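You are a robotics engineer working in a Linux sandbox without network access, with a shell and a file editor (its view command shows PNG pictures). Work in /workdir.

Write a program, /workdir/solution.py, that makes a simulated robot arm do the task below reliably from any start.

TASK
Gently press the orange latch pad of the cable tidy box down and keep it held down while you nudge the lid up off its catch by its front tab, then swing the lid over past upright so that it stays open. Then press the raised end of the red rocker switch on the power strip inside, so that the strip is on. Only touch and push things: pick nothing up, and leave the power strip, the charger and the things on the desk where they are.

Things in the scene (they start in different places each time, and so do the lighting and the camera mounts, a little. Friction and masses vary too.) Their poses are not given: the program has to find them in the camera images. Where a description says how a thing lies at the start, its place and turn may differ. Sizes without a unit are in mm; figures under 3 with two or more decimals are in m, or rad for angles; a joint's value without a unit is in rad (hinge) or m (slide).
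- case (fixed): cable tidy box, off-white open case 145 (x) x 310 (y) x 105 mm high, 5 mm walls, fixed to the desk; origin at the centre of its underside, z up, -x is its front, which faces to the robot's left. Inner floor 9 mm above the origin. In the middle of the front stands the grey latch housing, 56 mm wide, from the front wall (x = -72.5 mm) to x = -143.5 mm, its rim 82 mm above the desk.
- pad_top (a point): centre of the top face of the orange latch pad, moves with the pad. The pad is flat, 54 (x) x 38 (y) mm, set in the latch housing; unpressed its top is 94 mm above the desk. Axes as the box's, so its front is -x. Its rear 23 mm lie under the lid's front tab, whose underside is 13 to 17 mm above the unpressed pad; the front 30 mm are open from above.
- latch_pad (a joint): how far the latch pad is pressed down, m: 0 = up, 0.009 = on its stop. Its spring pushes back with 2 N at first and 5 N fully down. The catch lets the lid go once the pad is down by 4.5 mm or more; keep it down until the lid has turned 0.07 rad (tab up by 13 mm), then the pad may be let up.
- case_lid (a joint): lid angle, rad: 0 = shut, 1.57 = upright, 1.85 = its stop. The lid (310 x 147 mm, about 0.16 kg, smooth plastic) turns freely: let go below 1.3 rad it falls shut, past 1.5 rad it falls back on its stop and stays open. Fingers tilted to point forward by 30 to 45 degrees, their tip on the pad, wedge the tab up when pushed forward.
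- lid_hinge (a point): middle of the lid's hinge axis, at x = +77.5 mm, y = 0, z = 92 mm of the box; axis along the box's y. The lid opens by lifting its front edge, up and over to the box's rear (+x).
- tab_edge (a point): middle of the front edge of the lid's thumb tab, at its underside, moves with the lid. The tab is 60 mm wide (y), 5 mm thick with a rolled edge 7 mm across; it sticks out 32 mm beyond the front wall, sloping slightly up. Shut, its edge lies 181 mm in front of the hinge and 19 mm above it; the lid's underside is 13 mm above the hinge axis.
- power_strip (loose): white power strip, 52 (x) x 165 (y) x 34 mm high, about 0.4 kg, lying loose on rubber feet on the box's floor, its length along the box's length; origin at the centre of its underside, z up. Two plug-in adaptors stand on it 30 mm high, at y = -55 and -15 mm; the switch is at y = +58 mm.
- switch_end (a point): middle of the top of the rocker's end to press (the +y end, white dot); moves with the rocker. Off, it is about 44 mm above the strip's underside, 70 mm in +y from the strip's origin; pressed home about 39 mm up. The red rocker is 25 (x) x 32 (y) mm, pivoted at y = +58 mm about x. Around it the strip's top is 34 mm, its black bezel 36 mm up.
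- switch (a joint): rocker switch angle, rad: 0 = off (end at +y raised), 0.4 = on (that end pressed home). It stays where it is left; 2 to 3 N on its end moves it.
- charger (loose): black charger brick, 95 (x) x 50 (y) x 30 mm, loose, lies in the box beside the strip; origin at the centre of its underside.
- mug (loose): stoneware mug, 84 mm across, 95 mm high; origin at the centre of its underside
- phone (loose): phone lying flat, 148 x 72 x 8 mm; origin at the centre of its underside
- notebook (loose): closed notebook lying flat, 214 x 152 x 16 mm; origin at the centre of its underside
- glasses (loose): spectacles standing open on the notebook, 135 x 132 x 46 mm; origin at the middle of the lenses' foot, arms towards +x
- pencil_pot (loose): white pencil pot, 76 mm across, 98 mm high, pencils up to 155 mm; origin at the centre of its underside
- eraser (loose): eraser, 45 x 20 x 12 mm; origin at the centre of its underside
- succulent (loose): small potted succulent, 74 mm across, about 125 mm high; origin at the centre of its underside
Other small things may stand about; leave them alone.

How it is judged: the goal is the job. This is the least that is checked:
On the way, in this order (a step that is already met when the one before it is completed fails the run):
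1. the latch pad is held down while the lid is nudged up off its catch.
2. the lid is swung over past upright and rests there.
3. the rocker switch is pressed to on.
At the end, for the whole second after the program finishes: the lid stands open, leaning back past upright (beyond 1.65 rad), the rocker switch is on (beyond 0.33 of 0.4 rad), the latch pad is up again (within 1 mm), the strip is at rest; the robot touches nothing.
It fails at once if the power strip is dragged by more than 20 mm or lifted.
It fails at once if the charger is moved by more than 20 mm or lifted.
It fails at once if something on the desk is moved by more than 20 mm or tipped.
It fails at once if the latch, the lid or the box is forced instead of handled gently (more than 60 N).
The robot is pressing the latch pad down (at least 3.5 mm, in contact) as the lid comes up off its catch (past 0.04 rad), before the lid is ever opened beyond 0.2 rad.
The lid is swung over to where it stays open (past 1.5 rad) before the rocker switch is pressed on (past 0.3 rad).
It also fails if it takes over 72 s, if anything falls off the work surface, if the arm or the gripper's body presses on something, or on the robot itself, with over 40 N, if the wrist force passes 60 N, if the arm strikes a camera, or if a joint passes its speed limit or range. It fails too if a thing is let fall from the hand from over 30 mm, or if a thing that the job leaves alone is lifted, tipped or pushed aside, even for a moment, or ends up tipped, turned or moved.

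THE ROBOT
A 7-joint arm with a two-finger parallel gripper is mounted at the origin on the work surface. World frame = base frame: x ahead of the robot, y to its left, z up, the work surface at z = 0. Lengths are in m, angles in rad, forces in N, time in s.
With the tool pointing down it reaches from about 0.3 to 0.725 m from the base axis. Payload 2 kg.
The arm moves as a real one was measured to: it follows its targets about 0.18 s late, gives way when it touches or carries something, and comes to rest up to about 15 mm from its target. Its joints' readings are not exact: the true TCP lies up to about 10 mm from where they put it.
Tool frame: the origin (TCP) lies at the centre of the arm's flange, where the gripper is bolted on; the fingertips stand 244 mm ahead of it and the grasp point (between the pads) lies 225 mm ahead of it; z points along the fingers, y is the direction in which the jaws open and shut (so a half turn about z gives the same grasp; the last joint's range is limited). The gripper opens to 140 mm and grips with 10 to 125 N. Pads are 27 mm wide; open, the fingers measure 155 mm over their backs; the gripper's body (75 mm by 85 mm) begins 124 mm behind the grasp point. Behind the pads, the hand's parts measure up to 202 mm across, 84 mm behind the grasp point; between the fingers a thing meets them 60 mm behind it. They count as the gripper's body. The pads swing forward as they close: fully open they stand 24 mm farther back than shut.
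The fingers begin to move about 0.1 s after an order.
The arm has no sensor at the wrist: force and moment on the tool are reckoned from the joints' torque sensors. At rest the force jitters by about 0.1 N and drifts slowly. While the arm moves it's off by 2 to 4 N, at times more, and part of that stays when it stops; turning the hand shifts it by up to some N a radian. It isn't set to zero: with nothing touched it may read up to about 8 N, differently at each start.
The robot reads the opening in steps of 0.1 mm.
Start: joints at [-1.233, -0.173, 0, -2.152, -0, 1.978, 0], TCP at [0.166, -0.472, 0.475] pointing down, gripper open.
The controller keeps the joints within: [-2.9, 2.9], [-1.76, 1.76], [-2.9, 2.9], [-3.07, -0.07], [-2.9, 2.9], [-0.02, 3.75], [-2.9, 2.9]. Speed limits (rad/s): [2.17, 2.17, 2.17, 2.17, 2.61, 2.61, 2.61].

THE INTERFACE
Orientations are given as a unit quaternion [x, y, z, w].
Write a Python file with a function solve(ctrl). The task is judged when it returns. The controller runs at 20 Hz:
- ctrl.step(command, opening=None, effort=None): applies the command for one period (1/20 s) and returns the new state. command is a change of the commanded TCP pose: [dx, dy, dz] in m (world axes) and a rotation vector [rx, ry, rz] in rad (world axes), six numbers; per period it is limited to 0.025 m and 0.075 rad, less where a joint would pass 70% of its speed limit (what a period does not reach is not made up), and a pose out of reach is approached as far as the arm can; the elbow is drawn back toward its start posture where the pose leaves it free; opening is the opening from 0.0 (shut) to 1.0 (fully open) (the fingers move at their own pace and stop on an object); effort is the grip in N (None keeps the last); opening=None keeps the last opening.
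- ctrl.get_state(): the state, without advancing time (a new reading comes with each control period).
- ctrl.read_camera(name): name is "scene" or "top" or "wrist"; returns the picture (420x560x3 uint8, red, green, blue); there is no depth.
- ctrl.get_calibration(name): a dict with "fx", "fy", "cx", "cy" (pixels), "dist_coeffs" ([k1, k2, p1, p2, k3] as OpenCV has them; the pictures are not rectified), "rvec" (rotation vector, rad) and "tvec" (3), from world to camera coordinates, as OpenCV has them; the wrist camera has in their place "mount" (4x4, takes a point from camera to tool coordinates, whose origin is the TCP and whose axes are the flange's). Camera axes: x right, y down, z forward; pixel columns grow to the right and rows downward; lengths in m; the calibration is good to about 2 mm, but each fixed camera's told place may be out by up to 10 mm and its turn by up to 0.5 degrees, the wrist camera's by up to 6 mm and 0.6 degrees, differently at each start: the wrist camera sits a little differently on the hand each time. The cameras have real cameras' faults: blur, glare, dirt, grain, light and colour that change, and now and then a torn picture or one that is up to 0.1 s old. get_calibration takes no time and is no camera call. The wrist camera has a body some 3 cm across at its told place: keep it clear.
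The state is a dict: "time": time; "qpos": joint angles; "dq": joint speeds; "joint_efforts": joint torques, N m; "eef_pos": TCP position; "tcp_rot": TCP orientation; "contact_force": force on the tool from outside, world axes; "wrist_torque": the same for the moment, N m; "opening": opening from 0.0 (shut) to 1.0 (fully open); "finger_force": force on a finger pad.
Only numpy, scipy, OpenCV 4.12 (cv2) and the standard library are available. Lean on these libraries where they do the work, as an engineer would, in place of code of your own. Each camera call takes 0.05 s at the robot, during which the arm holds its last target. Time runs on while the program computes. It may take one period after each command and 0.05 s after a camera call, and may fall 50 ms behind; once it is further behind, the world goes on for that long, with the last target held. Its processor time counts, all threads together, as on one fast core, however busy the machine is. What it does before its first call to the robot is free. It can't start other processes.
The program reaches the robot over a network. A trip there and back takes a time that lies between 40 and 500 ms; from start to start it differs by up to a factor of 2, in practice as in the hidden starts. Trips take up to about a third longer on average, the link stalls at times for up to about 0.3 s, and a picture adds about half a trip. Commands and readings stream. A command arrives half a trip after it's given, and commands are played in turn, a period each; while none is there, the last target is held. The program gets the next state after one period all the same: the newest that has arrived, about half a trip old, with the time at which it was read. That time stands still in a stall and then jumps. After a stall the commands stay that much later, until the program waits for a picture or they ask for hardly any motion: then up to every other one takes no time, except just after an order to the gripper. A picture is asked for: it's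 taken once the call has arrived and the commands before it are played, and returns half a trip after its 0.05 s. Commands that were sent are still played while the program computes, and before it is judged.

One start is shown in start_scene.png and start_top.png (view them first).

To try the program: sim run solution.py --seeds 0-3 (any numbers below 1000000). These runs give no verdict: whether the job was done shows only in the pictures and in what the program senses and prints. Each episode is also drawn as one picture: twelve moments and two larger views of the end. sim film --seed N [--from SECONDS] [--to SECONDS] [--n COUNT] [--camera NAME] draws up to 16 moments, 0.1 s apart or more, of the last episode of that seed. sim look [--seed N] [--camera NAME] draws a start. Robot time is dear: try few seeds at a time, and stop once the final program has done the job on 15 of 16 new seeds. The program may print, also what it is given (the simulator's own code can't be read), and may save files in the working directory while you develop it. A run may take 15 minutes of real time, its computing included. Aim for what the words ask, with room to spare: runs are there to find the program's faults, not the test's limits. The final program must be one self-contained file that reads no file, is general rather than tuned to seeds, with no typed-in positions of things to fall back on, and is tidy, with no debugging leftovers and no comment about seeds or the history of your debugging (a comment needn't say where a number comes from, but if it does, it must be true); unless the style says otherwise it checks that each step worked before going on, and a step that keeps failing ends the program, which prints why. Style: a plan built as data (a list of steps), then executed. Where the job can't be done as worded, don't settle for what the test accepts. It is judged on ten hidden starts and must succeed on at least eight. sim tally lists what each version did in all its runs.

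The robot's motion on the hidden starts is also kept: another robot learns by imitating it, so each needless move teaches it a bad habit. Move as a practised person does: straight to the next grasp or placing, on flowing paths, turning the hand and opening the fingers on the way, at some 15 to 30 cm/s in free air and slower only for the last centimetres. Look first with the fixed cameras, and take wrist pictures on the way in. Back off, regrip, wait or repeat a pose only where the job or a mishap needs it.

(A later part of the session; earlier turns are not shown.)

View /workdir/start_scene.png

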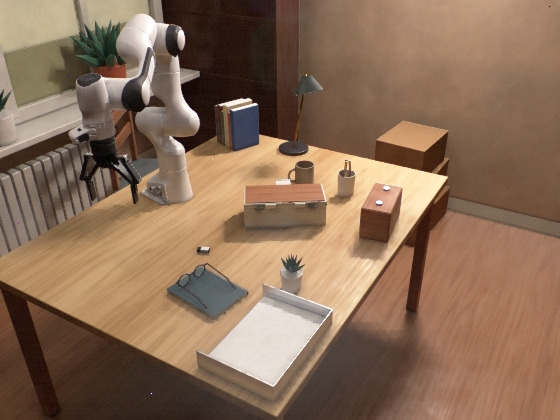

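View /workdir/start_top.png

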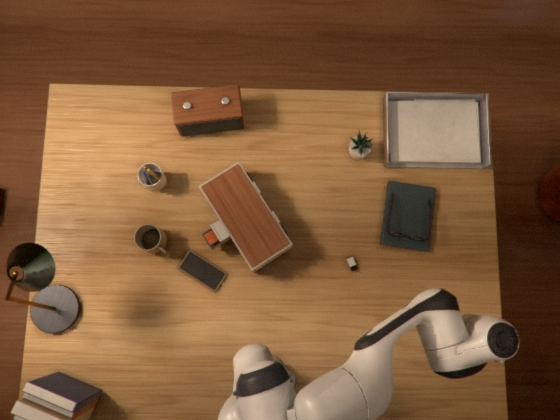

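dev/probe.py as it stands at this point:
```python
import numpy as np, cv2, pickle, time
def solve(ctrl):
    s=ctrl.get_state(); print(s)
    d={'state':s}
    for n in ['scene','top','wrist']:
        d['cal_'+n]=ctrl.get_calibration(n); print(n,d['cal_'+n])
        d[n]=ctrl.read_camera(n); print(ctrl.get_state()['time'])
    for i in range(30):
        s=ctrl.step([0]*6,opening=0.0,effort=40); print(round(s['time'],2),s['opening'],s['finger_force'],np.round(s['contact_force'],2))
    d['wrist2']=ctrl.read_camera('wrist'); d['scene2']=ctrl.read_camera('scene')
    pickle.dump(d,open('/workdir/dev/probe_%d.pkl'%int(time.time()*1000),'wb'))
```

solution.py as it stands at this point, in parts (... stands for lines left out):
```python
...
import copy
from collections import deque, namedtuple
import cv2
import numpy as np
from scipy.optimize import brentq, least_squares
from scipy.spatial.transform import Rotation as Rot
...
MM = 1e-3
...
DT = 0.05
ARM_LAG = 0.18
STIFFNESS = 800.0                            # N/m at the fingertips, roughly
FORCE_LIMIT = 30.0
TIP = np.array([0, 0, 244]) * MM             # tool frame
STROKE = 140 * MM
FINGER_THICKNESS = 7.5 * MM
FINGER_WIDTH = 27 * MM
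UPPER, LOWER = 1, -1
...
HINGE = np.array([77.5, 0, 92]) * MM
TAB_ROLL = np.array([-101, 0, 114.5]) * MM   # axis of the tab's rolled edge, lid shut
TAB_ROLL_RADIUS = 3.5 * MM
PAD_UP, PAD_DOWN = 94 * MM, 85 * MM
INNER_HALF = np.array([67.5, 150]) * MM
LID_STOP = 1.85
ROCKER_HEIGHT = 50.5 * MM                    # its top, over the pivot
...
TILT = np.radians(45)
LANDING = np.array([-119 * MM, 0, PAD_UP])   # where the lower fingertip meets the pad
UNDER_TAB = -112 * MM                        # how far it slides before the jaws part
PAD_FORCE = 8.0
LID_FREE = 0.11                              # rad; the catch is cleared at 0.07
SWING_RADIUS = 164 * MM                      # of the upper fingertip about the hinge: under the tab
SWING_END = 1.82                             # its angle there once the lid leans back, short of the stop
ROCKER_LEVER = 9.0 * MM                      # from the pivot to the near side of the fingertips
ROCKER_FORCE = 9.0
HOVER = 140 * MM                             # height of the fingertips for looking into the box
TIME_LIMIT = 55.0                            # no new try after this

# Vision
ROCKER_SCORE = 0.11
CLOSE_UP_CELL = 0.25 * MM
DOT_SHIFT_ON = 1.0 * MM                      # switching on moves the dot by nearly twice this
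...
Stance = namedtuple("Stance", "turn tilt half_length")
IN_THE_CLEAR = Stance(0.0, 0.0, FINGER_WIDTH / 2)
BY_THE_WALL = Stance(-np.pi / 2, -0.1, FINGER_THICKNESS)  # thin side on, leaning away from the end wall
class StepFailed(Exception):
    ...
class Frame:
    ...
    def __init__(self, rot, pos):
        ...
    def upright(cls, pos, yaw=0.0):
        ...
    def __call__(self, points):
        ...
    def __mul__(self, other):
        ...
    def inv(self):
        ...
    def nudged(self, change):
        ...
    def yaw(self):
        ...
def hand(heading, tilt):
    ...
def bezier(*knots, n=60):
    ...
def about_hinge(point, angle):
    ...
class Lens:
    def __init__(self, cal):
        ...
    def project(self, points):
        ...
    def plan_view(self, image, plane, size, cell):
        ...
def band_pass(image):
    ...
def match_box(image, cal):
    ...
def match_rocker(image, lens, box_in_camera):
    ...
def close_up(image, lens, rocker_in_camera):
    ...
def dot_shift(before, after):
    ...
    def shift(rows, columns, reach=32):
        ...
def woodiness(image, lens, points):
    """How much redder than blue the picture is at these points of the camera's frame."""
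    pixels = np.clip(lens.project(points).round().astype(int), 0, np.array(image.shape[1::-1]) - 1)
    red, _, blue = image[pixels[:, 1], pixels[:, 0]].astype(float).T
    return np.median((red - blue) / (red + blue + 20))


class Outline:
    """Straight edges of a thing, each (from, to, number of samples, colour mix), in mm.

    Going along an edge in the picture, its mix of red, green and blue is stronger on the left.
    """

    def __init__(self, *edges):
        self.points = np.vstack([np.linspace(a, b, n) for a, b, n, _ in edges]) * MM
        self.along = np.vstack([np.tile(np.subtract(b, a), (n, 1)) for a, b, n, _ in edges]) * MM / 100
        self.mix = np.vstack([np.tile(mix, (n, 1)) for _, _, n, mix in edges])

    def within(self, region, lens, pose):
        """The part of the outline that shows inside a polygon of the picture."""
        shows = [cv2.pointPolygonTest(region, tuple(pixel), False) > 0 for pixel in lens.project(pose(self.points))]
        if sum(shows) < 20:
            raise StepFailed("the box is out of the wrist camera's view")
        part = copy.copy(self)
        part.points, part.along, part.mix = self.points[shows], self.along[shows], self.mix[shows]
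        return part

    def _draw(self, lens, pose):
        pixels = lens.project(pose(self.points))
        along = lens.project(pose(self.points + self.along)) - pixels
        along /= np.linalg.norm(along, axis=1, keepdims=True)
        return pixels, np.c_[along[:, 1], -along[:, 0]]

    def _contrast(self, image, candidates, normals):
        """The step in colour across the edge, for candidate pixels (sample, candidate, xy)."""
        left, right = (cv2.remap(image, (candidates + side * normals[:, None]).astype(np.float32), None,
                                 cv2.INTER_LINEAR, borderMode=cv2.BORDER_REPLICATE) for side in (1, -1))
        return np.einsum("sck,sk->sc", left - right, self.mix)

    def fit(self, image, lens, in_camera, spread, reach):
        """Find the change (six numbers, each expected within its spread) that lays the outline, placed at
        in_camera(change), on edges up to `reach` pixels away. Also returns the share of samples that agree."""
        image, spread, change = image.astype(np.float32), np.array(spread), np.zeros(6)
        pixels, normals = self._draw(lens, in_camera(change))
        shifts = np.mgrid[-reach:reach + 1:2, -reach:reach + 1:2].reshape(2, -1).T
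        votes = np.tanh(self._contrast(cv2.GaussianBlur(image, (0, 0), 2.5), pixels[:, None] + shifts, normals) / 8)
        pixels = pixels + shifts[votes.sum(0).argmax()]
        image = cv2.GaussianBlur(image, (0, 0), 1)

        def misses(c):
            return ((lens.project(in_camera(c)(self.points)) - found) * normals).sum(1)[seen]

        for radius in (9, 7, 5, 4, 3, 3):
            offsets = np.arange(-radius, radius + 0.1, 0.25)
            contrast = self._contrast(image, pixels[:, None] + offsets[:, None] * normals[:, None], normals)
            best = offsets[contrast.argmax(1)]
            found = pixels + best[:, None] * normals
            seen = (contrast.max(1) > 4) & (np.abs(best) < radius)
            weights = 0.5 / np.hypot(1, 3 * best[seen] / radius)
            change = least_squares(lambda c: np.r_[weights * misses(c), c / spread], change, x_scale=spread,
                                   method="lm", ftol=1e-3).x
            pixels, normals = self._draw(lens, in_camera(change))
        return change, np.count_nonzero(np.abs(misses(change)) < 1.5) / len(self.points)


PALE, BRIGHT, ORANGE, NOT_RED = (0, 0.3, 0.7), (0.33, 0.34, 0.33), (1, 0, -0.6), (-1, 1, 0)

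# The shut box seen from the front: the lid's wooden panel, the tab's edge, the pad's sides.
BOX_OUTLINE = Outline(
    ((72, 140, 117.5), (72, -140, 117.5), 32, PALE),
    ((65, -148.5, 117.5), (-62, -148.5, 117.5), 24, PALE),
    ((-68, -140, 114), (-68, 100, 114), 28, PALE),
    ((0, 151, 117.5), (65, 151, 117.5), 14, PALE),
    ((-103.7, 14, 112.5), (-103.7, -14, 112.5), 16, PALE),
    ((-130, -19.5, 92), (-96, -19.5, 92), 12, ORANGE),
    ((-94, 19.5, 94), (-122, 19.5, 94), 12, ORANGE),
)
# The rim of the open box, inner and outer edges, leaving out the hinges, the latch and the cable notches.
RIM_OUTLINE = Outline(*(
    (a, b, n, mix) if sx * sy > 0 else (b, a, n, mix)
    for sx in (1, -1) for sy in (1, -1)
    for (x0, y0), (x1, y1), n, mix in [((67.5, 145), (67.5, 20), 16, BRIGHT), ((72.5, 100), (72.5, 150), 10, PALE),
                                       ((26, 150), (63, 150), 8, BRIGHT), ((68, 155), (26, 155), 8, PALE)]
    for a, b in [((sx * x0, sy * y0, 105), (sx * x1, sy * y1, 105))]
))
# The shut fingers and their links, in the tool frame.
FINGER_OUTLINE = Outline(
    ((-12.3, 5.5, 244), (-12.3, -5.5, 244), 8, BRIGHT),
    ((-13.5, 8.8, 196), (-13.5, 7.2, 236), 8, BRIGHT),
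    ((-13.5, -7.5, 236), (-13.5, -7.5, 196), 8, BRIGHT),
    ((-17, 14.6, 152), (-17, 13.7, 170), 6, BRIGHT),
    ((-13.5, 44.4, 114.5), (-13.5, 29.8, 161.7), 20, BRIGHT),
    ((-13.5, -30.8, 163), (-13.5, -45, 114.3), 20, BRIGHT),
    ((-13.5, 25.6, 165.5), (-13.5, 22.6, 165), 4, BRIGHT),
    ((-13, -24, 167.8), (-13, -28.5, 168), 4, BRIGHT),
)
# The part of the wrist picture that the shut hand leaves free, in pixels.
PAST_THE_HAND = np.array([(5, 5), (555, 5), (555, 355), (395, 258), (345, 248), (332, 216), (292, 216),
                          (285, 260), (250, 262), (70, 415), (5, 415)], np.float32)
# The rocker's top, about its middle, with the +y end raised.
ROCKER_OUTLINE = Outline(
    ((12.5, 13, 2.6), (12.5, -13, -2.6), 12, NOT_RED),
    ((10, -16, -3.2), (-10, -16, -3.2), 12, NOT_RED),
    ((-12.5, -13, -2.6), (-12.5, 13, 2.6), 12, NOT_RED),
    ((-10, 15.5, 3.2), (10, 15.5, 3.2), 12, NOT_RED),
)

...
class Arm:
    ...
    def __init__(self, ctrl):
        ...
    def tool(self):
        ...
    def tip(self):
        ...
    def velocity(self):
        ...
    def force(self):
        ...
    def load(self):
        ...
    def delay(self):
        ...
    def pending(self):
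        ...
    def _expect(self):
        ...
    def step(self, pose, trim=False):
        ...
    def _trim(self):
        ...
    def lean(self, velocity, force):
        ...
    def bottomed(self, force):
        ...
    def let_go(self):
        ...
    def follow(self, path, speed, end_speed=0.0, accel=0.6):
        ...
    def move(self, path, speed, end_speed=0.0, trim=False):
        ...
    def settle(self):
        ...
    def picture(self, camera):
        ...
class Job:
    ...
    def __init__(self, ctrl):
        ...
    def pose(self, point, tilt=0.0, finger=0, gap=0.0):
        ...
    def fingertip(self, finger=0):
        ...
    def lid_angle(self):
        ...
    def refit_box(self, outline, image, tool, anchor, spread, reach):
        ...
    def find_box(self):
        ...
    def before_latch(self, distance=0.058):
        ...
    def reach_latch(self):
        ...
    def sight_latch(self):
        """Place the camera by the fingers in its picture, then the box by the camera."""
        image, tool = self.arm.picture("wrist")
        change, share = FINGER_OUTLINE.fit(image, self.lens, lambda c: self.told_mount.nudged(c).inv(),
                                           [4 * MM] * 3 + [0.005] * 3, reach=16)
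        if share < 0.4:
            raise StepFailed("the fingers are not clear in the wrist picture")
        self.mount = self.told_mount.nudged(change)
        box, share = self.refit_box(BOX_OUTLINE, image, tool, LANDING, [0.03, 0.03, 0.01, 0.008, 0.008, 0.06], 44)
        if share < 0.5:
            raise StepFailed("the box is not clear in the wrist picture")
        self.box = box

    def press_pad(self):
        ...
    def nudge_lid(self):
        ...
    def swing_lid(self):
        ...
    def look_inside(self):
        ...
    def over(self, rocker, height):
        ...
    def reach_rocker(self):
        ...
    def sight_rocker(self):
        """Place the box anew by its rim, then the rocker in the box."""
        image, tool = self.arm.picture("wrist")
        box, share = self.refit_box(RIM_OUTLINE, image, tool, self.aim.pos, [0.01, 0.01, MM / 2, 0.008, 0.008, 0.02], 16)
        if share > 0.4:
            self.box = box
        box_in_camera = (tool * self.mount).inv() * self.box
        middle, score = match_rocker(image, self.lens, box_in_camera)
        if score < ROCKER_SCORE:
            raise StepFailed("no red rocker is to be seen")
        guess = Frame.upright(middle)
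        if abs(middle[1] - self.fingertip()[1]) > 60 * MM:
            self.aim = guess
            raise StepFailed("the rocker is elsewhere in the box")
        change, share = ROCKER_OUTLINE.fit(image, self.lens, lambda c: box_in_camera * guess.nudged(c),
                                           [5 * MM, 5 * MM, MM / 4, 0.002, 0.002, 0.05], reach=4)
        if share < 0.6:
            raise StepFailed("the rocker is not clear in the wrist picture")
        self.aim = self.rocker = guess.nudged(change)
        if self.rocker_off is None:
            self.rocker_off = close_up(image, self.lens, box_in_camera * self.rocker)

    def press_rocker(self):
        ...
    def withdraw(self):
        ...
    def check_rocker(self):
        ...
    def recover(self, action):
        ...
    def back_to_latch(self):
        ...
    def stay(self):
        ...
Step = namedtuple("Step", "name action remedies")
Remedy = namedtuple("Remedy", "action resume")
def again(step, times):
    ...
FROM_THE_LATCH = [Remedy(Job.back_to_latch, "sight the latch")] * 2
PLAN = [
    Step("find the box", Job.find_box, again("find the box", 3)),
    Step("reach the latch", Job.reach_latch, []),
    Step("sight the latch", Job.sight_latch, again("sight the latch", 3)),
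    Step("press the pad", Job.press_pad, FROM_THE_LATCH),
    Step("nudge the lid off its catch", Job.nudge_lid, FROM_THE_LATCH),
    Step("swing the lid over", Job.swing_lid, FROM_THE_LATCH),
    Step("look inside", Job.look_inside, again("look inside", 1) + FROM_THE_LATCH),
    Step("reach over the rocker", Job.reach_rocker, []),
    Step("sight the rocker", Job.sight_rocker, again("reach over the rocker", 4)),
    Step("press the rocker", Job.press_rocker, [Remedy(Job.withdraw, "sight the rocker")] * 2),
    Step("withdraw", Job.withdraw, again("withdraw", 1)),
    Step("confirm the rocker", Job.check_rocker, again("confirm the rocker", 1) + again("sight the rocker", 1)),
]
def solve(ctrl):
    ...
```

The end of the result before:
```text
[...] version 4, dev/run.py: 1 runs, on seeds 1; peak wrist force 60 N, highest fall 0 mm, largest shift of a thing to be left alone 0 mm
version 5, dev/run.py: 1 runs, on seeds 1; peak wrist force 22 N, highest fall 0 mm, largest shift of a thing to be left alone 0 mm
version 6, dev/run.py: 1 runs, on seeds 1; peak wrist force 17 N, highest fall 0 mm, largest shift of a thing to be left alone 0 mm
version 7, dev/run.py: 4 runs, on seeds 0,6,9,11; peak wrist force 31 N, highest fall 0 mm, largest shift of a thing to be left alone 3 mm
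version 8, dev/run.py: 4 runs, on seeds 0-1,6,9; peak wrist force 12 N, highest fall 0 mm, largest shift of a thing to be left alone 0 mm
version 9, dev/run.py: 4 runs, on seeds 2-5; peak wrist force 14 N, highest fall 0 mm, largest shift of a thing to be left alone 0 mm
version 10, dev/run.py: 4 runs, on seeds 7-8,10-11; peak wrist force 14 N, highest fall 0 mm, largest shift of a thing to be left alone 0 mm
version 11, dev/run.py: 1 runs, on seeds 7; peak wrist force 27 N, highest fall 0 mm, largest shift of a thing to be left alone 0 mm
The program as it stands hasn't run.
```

```bash
cd /workdir && cp solution.py dev/before_tidy.py && python3 - <<'E'
s=open('solution.py').read()
old_rim=s[s.index("# The rim of the open box"):s.index("# The shut fingers and their links")]
new_rim='''# The rim of the open box, inner and outer edges, leaving out the hinges, the latch and the cable notches.
RIM_OUTLINE = Outline(*in_four_corners(
    ((67.5, 145, 105), (67.5, 20, 105), 16, BRIGHT),
    ((72.5, 100, 105), (72.5, 150, 105), 10, PALE),
    ((26, 150, 105), (63, 150, 105), 8, BRIGHT),
    ((68, 155, 105), (26, 155, 105), 8, PALE),
))
'''
s=s.replace(old_rim,new_rim)
s=s.replace('''PALE, BRIGHT, ORANGE, NOT_RED =''','''def in_four_corners(*edges):
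    """The edges and their mirror images in x and y; a mirror swaps left and right, and so the ends."""
    for sx in (1, -1):
        for sy in (1, -1):
            for a, b, n, mix in edges:
                ends = np.array([a, b]) * [sx, sy, 1]
                yield *ends[::sx * sy], n, mix


PALE, BRIGHT, ORANGE, NOT_RED =''')
past=s[s.index("# The part of the wrist picture"):s.index("# The rocker's top, about")]
s=s.replace(past,'')
s=s.replace('''    ((-10, 15.5, 3.2), (10, 15.5, 3.2), 12, NOT_RED),
)
''','''    ((-10, 15.5, 3.2), (10, 15.5, 3.2), 12, NOT_RED),
)
'''+past)
s=s.replace("# from the pivot to the near side of the fingertips","# from the rocker's middle to the near side of the fingertips")
s=s.replace('''        box, share = self.refit_box(RIM_OUTLINE, image, tool, self.aim.pos, [0.01, 0.01, MM / 2, 0.008, 0.008, 0.02], 16)
''','''        box, share = self.refit_box(RIM_OUTLINE, image, tool, self.aim.pos,
                                    [0.01, 0.01, MM / 2, 0.008, 0.008, 0.02], reach=16)
''')
s=s.replace('''        box, share = self.refit_box(BOX_OUTLINE, image, tool, LANDING, [0.03, 0.03, 0.01, 0.008, 0.008, 0.06], 44)
''','''        box, share = self.refit_box(BOX_OUTLINE, image, tool, LANDING,
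                                    [0.03, 0.03, 0.01, 0.008, 0.008, 0.06], reach=44)
''')
open('solution.py','w').write(s)
E
python3 - <<'E'
import sys; sys.path[:0]=['/workdir','/workdir/dev']
import solution as a, before_tidy as b, numpy as np
for k in ('points','along','mix'): print(np.allclose(getattr(a.RIM_OUTLINE,k),getattr(b.RIM_OUTLINE,k)))
E
awk 'length>120' solution.py; sim run solution.py --seeds 100-103
```

```text
True
True
True
seed 100: ran (20.42 s, 0.12 s of it while the program computed)
  peaks (forces smoothed over 0.04 s; joint_speed as a share of its limit): {'wrist_N': 13.7, 'joint_speed': 0.44}
  printed:
    Done: the lid stands open and the rocker is on.
seed 101: ran (20.98 s, 0.14 s of it while the program computed)
  peaks (forces smoothed over 0.04 s; joint_speed as a share of its limit): {'wrist_N': 10.2, 'joint_speed': 0.39}
  printed:
    Done: the lid stands open and the rocker is on.
seed 102: ran (20.06 s, 0.13 s of it while the program computed)
  peaks (forces smoothed over 0.04 s; joint_speed as a share of its limit): {'wrist_N': 10.7, 'joint_speed': 0.37}
  printed:
    Done: the lid stands open and the rocker is on.
seed 103: ran (19.18 s, 0.12 s of it while the program computed)
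  peaks (forces smoothed over 0.04 s; joint_speed as a share of its limit): {'wrist_N': 12.71, 'joint_speed': 0.43}
  printed:
    Done: the lid stands open and the rocker is on.
seed 100 drawn, picture: /workdir/pics/film_28_100.png
seed 101 drawn, picture: /workdir/pics/film_28_101.png
seed 102 drawn, picture: /workdir/pics/film_28_102.png
seed 103 drawn, picture: /workdir/pics/film_28_103.png
4 run
```

View /workdir/pics/film_28_100.png

View /workdir/pics/film_28_101.png

View /workdir/pics/film_28_102.png

View /workdir/pics/film_28_103.png

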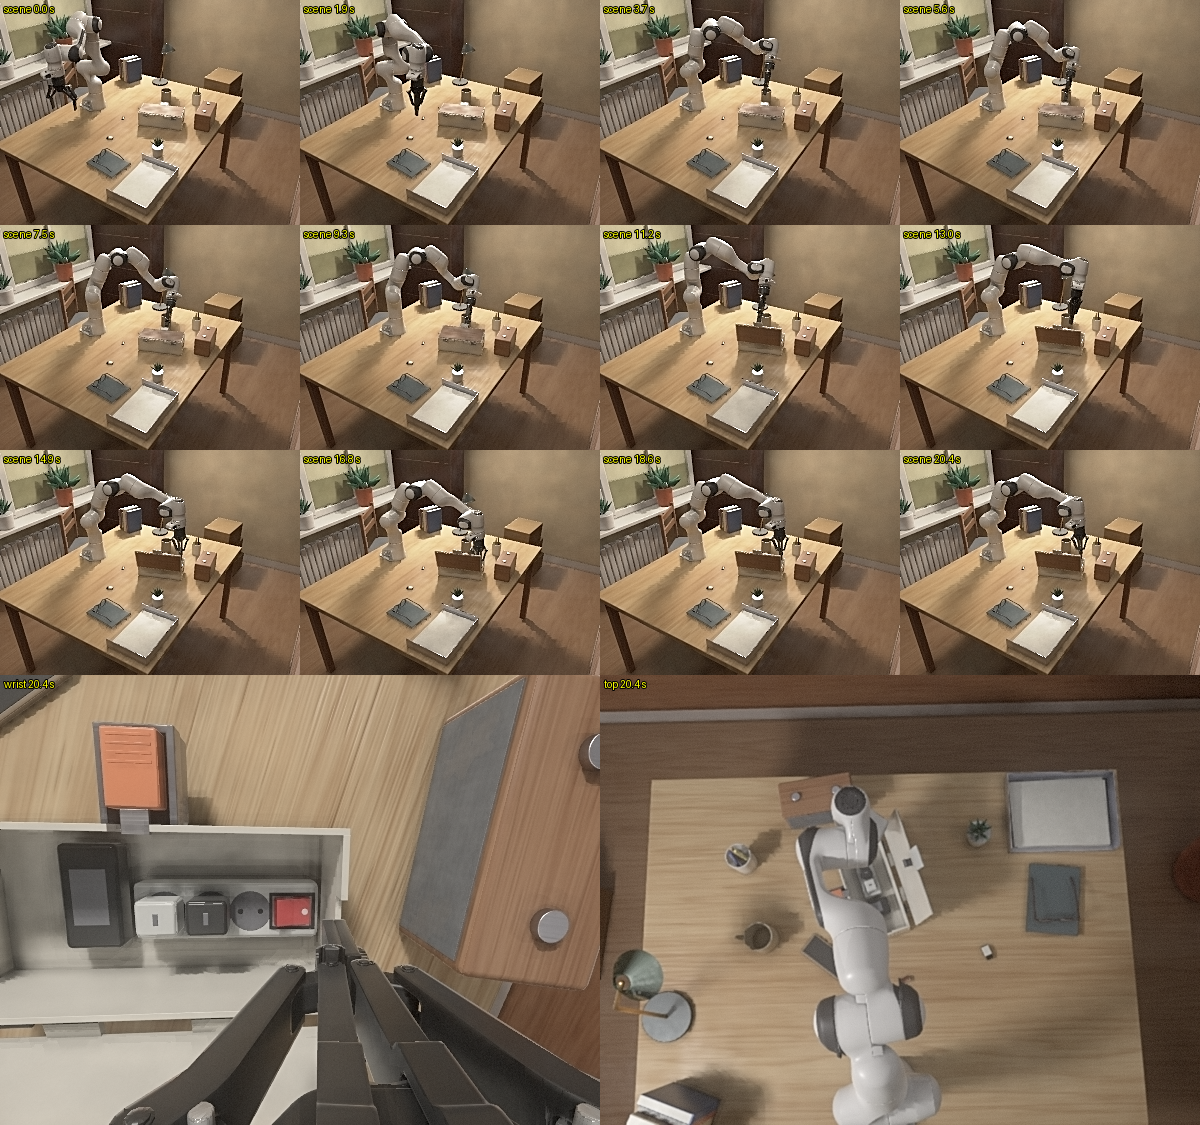

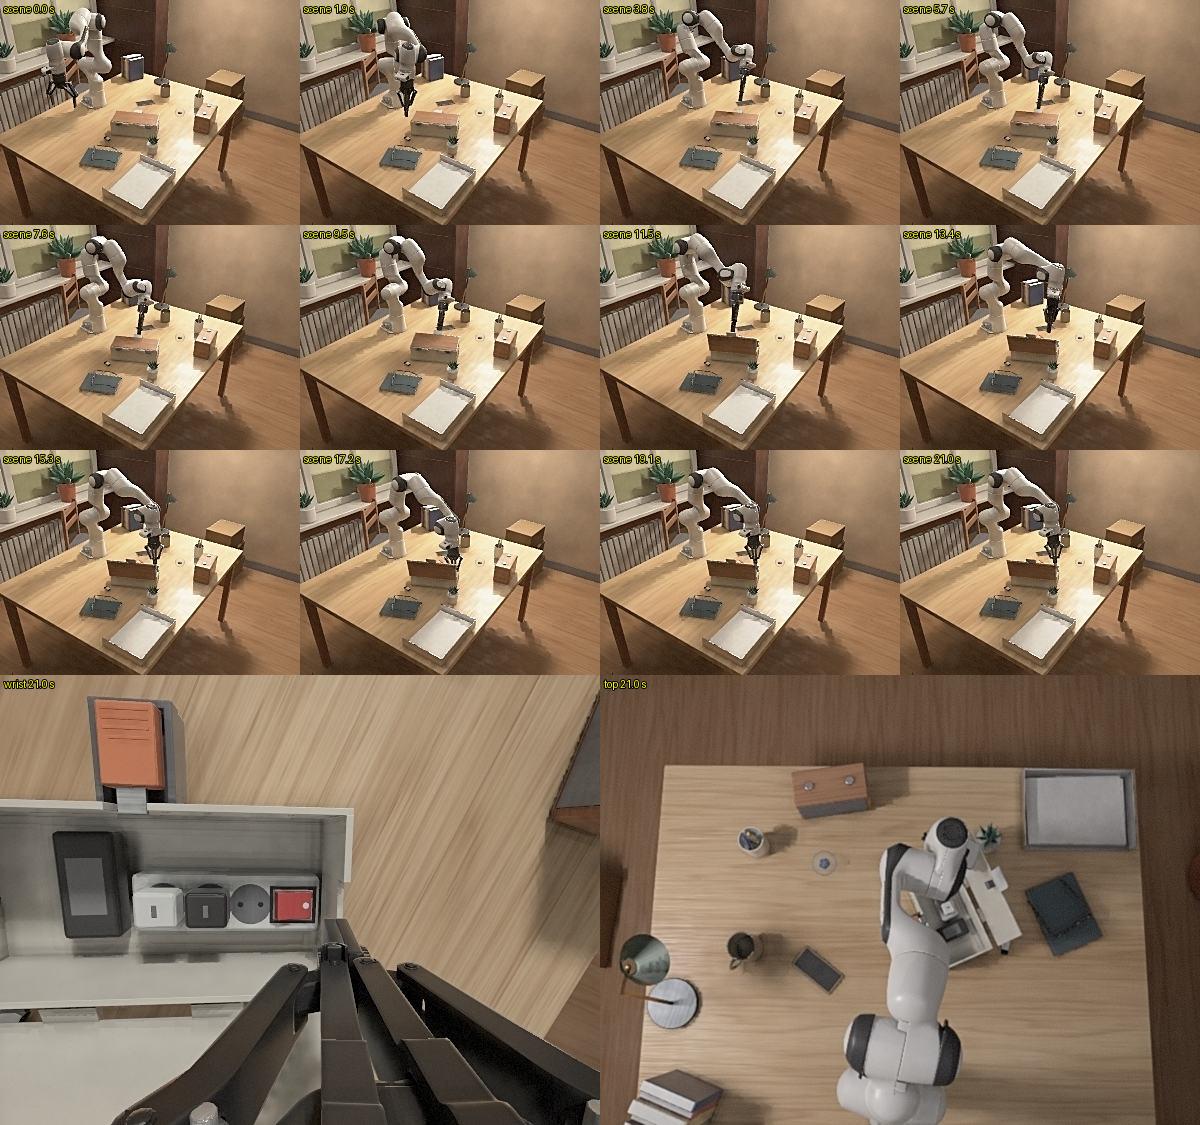

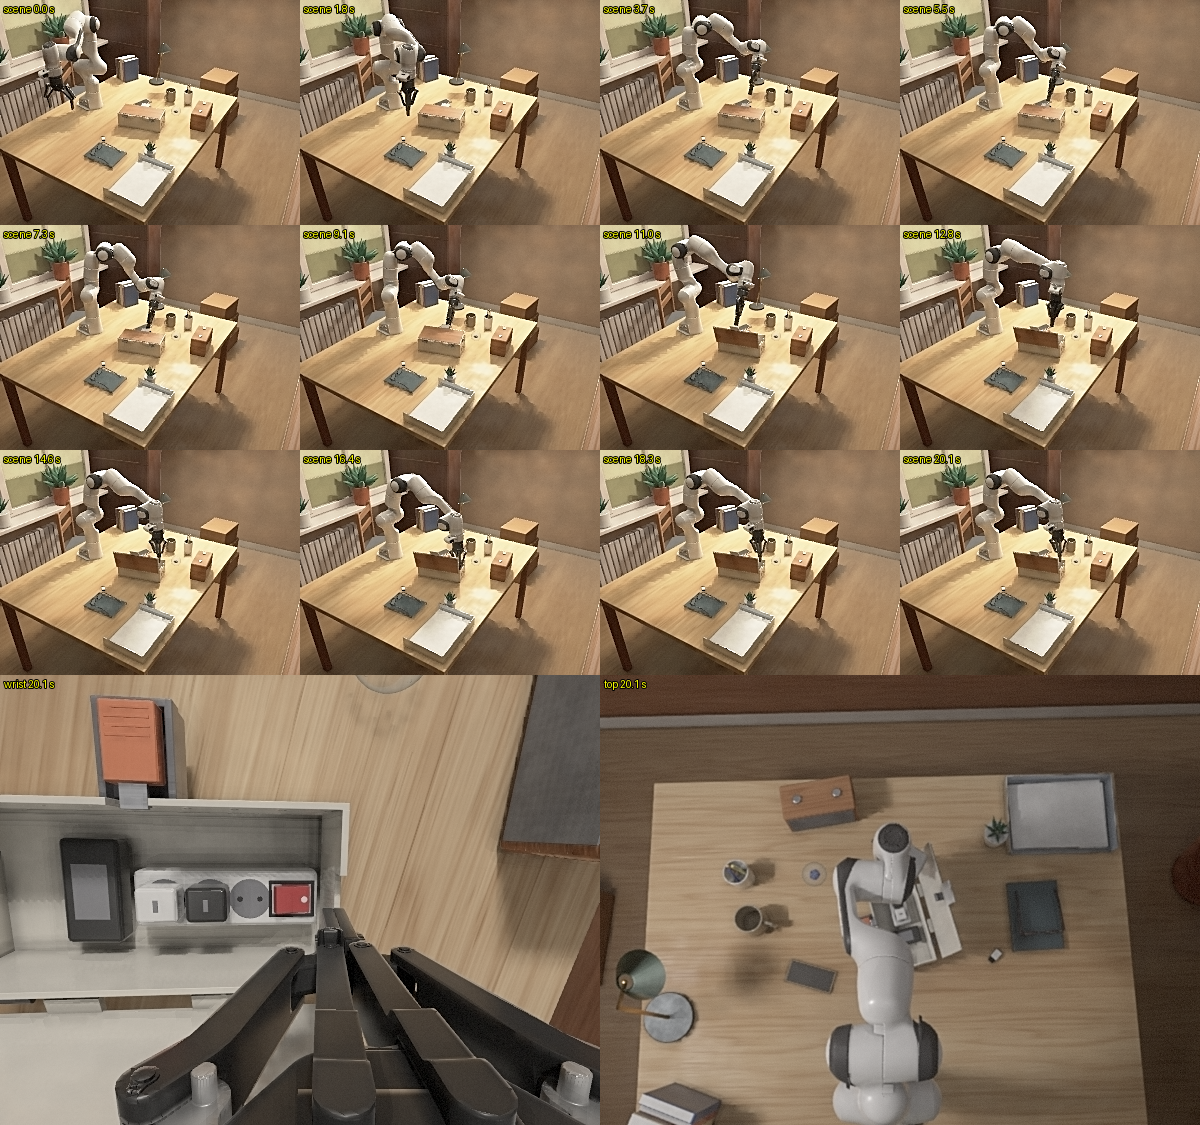

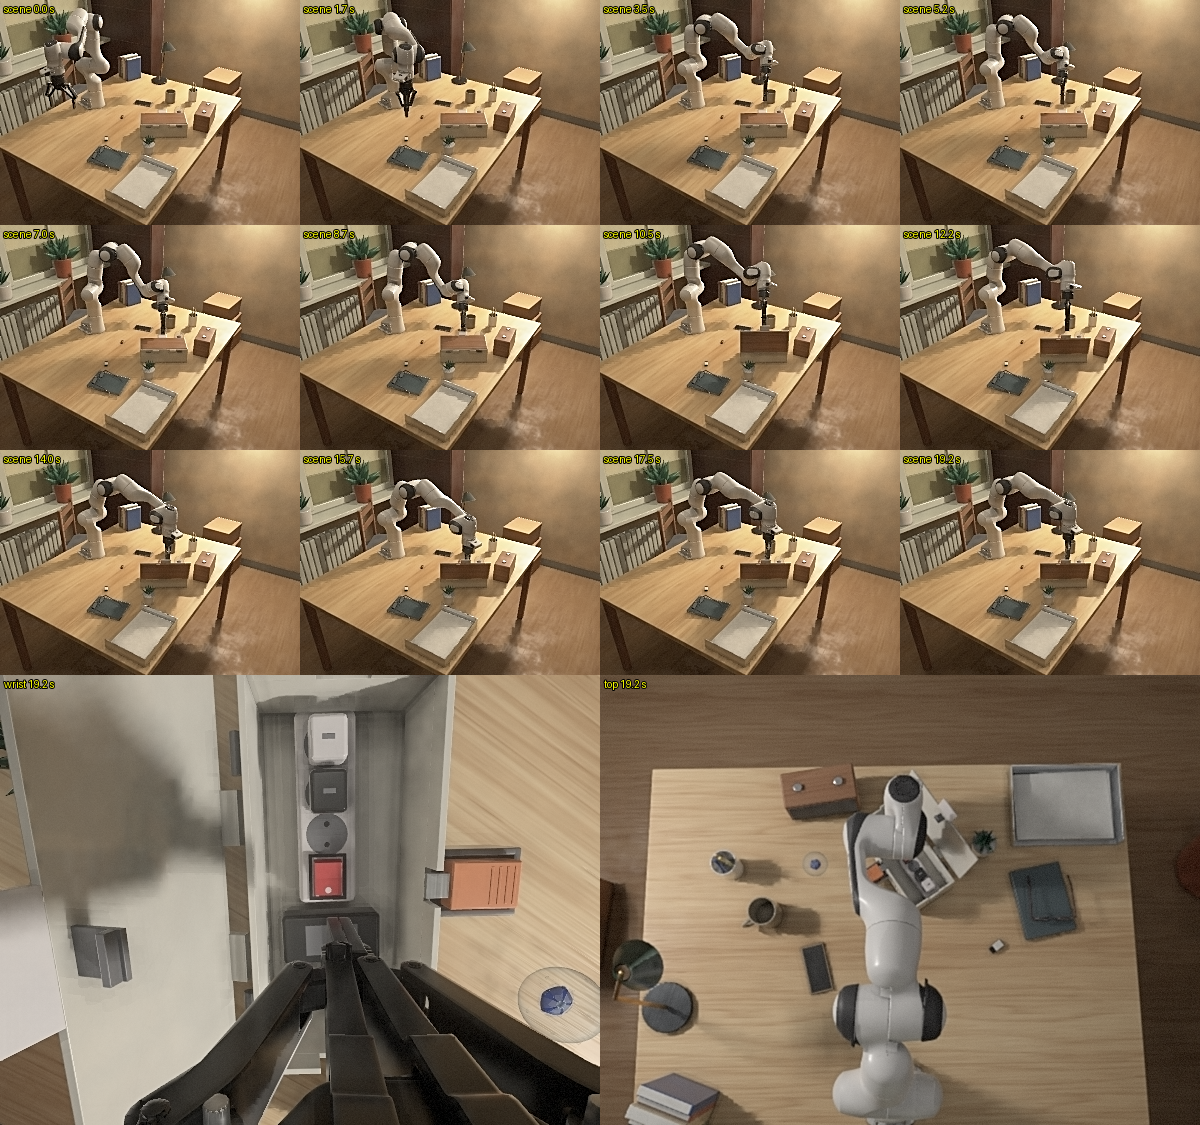

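```bash
cd /workdir && sim run solution.py --seeds 104-107
```

```text
seed 104: ran (19.96 s, 0.12 s of it while the program computed)
  peaks (forces smoothed over 0.04 s; joint_speed as a share of its limit): {'wrist_N': 13.72, 'joint_speed': 0.46}
  printed:
    Done: the lid stands open and the rocker is on.
seed 105: ran (20.87 s, 0.11 s of it while the program computed)
  peaks (forces smoothed over 0.04 s; joint_speed as a share of its limit): {'wrist_N': 12.82, 'joint_speed': 0.4}
  printed:
    Done: the lid stands open and the rocker is on.
seed 106: ran (20.72 s, 0.12 s of it while the program computed)
  peaks (forces smoothed over 0.04 s; joint_speed as a share of its limit): {'wrist_N': 11.51, 'joint_speed': 0.45}
  printed:
    Done: the lid stands open and the rocker is on.
seed 107: ran (21.84 s, 0.12 s of it while the program computed)
  peaks (forces smoothed over 0.04 s; joint_speed as a share of its limit): {'wrist_N': 10.77, 'joint_speed': 0.45}
  printed:
    Done: the lid stands open and the rocker is on.
seed 104 drawn, picture: /workdir/pics/film_32_104.png
seed 105 drawn, picture: /workdir/pics/film_32_105.png
seed 106 drawn, picture: /workdir/pics/film_32_106.png
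seed 107 drawn, picture: /workdir/pics/film_32_107.png
4 run
```

View /workdir/pics/film_32_104.png

View /workdir/pics/film_32_105.png

View /workdir/pics/film_32_106.png

View /workdir/pics/film_32_107.png

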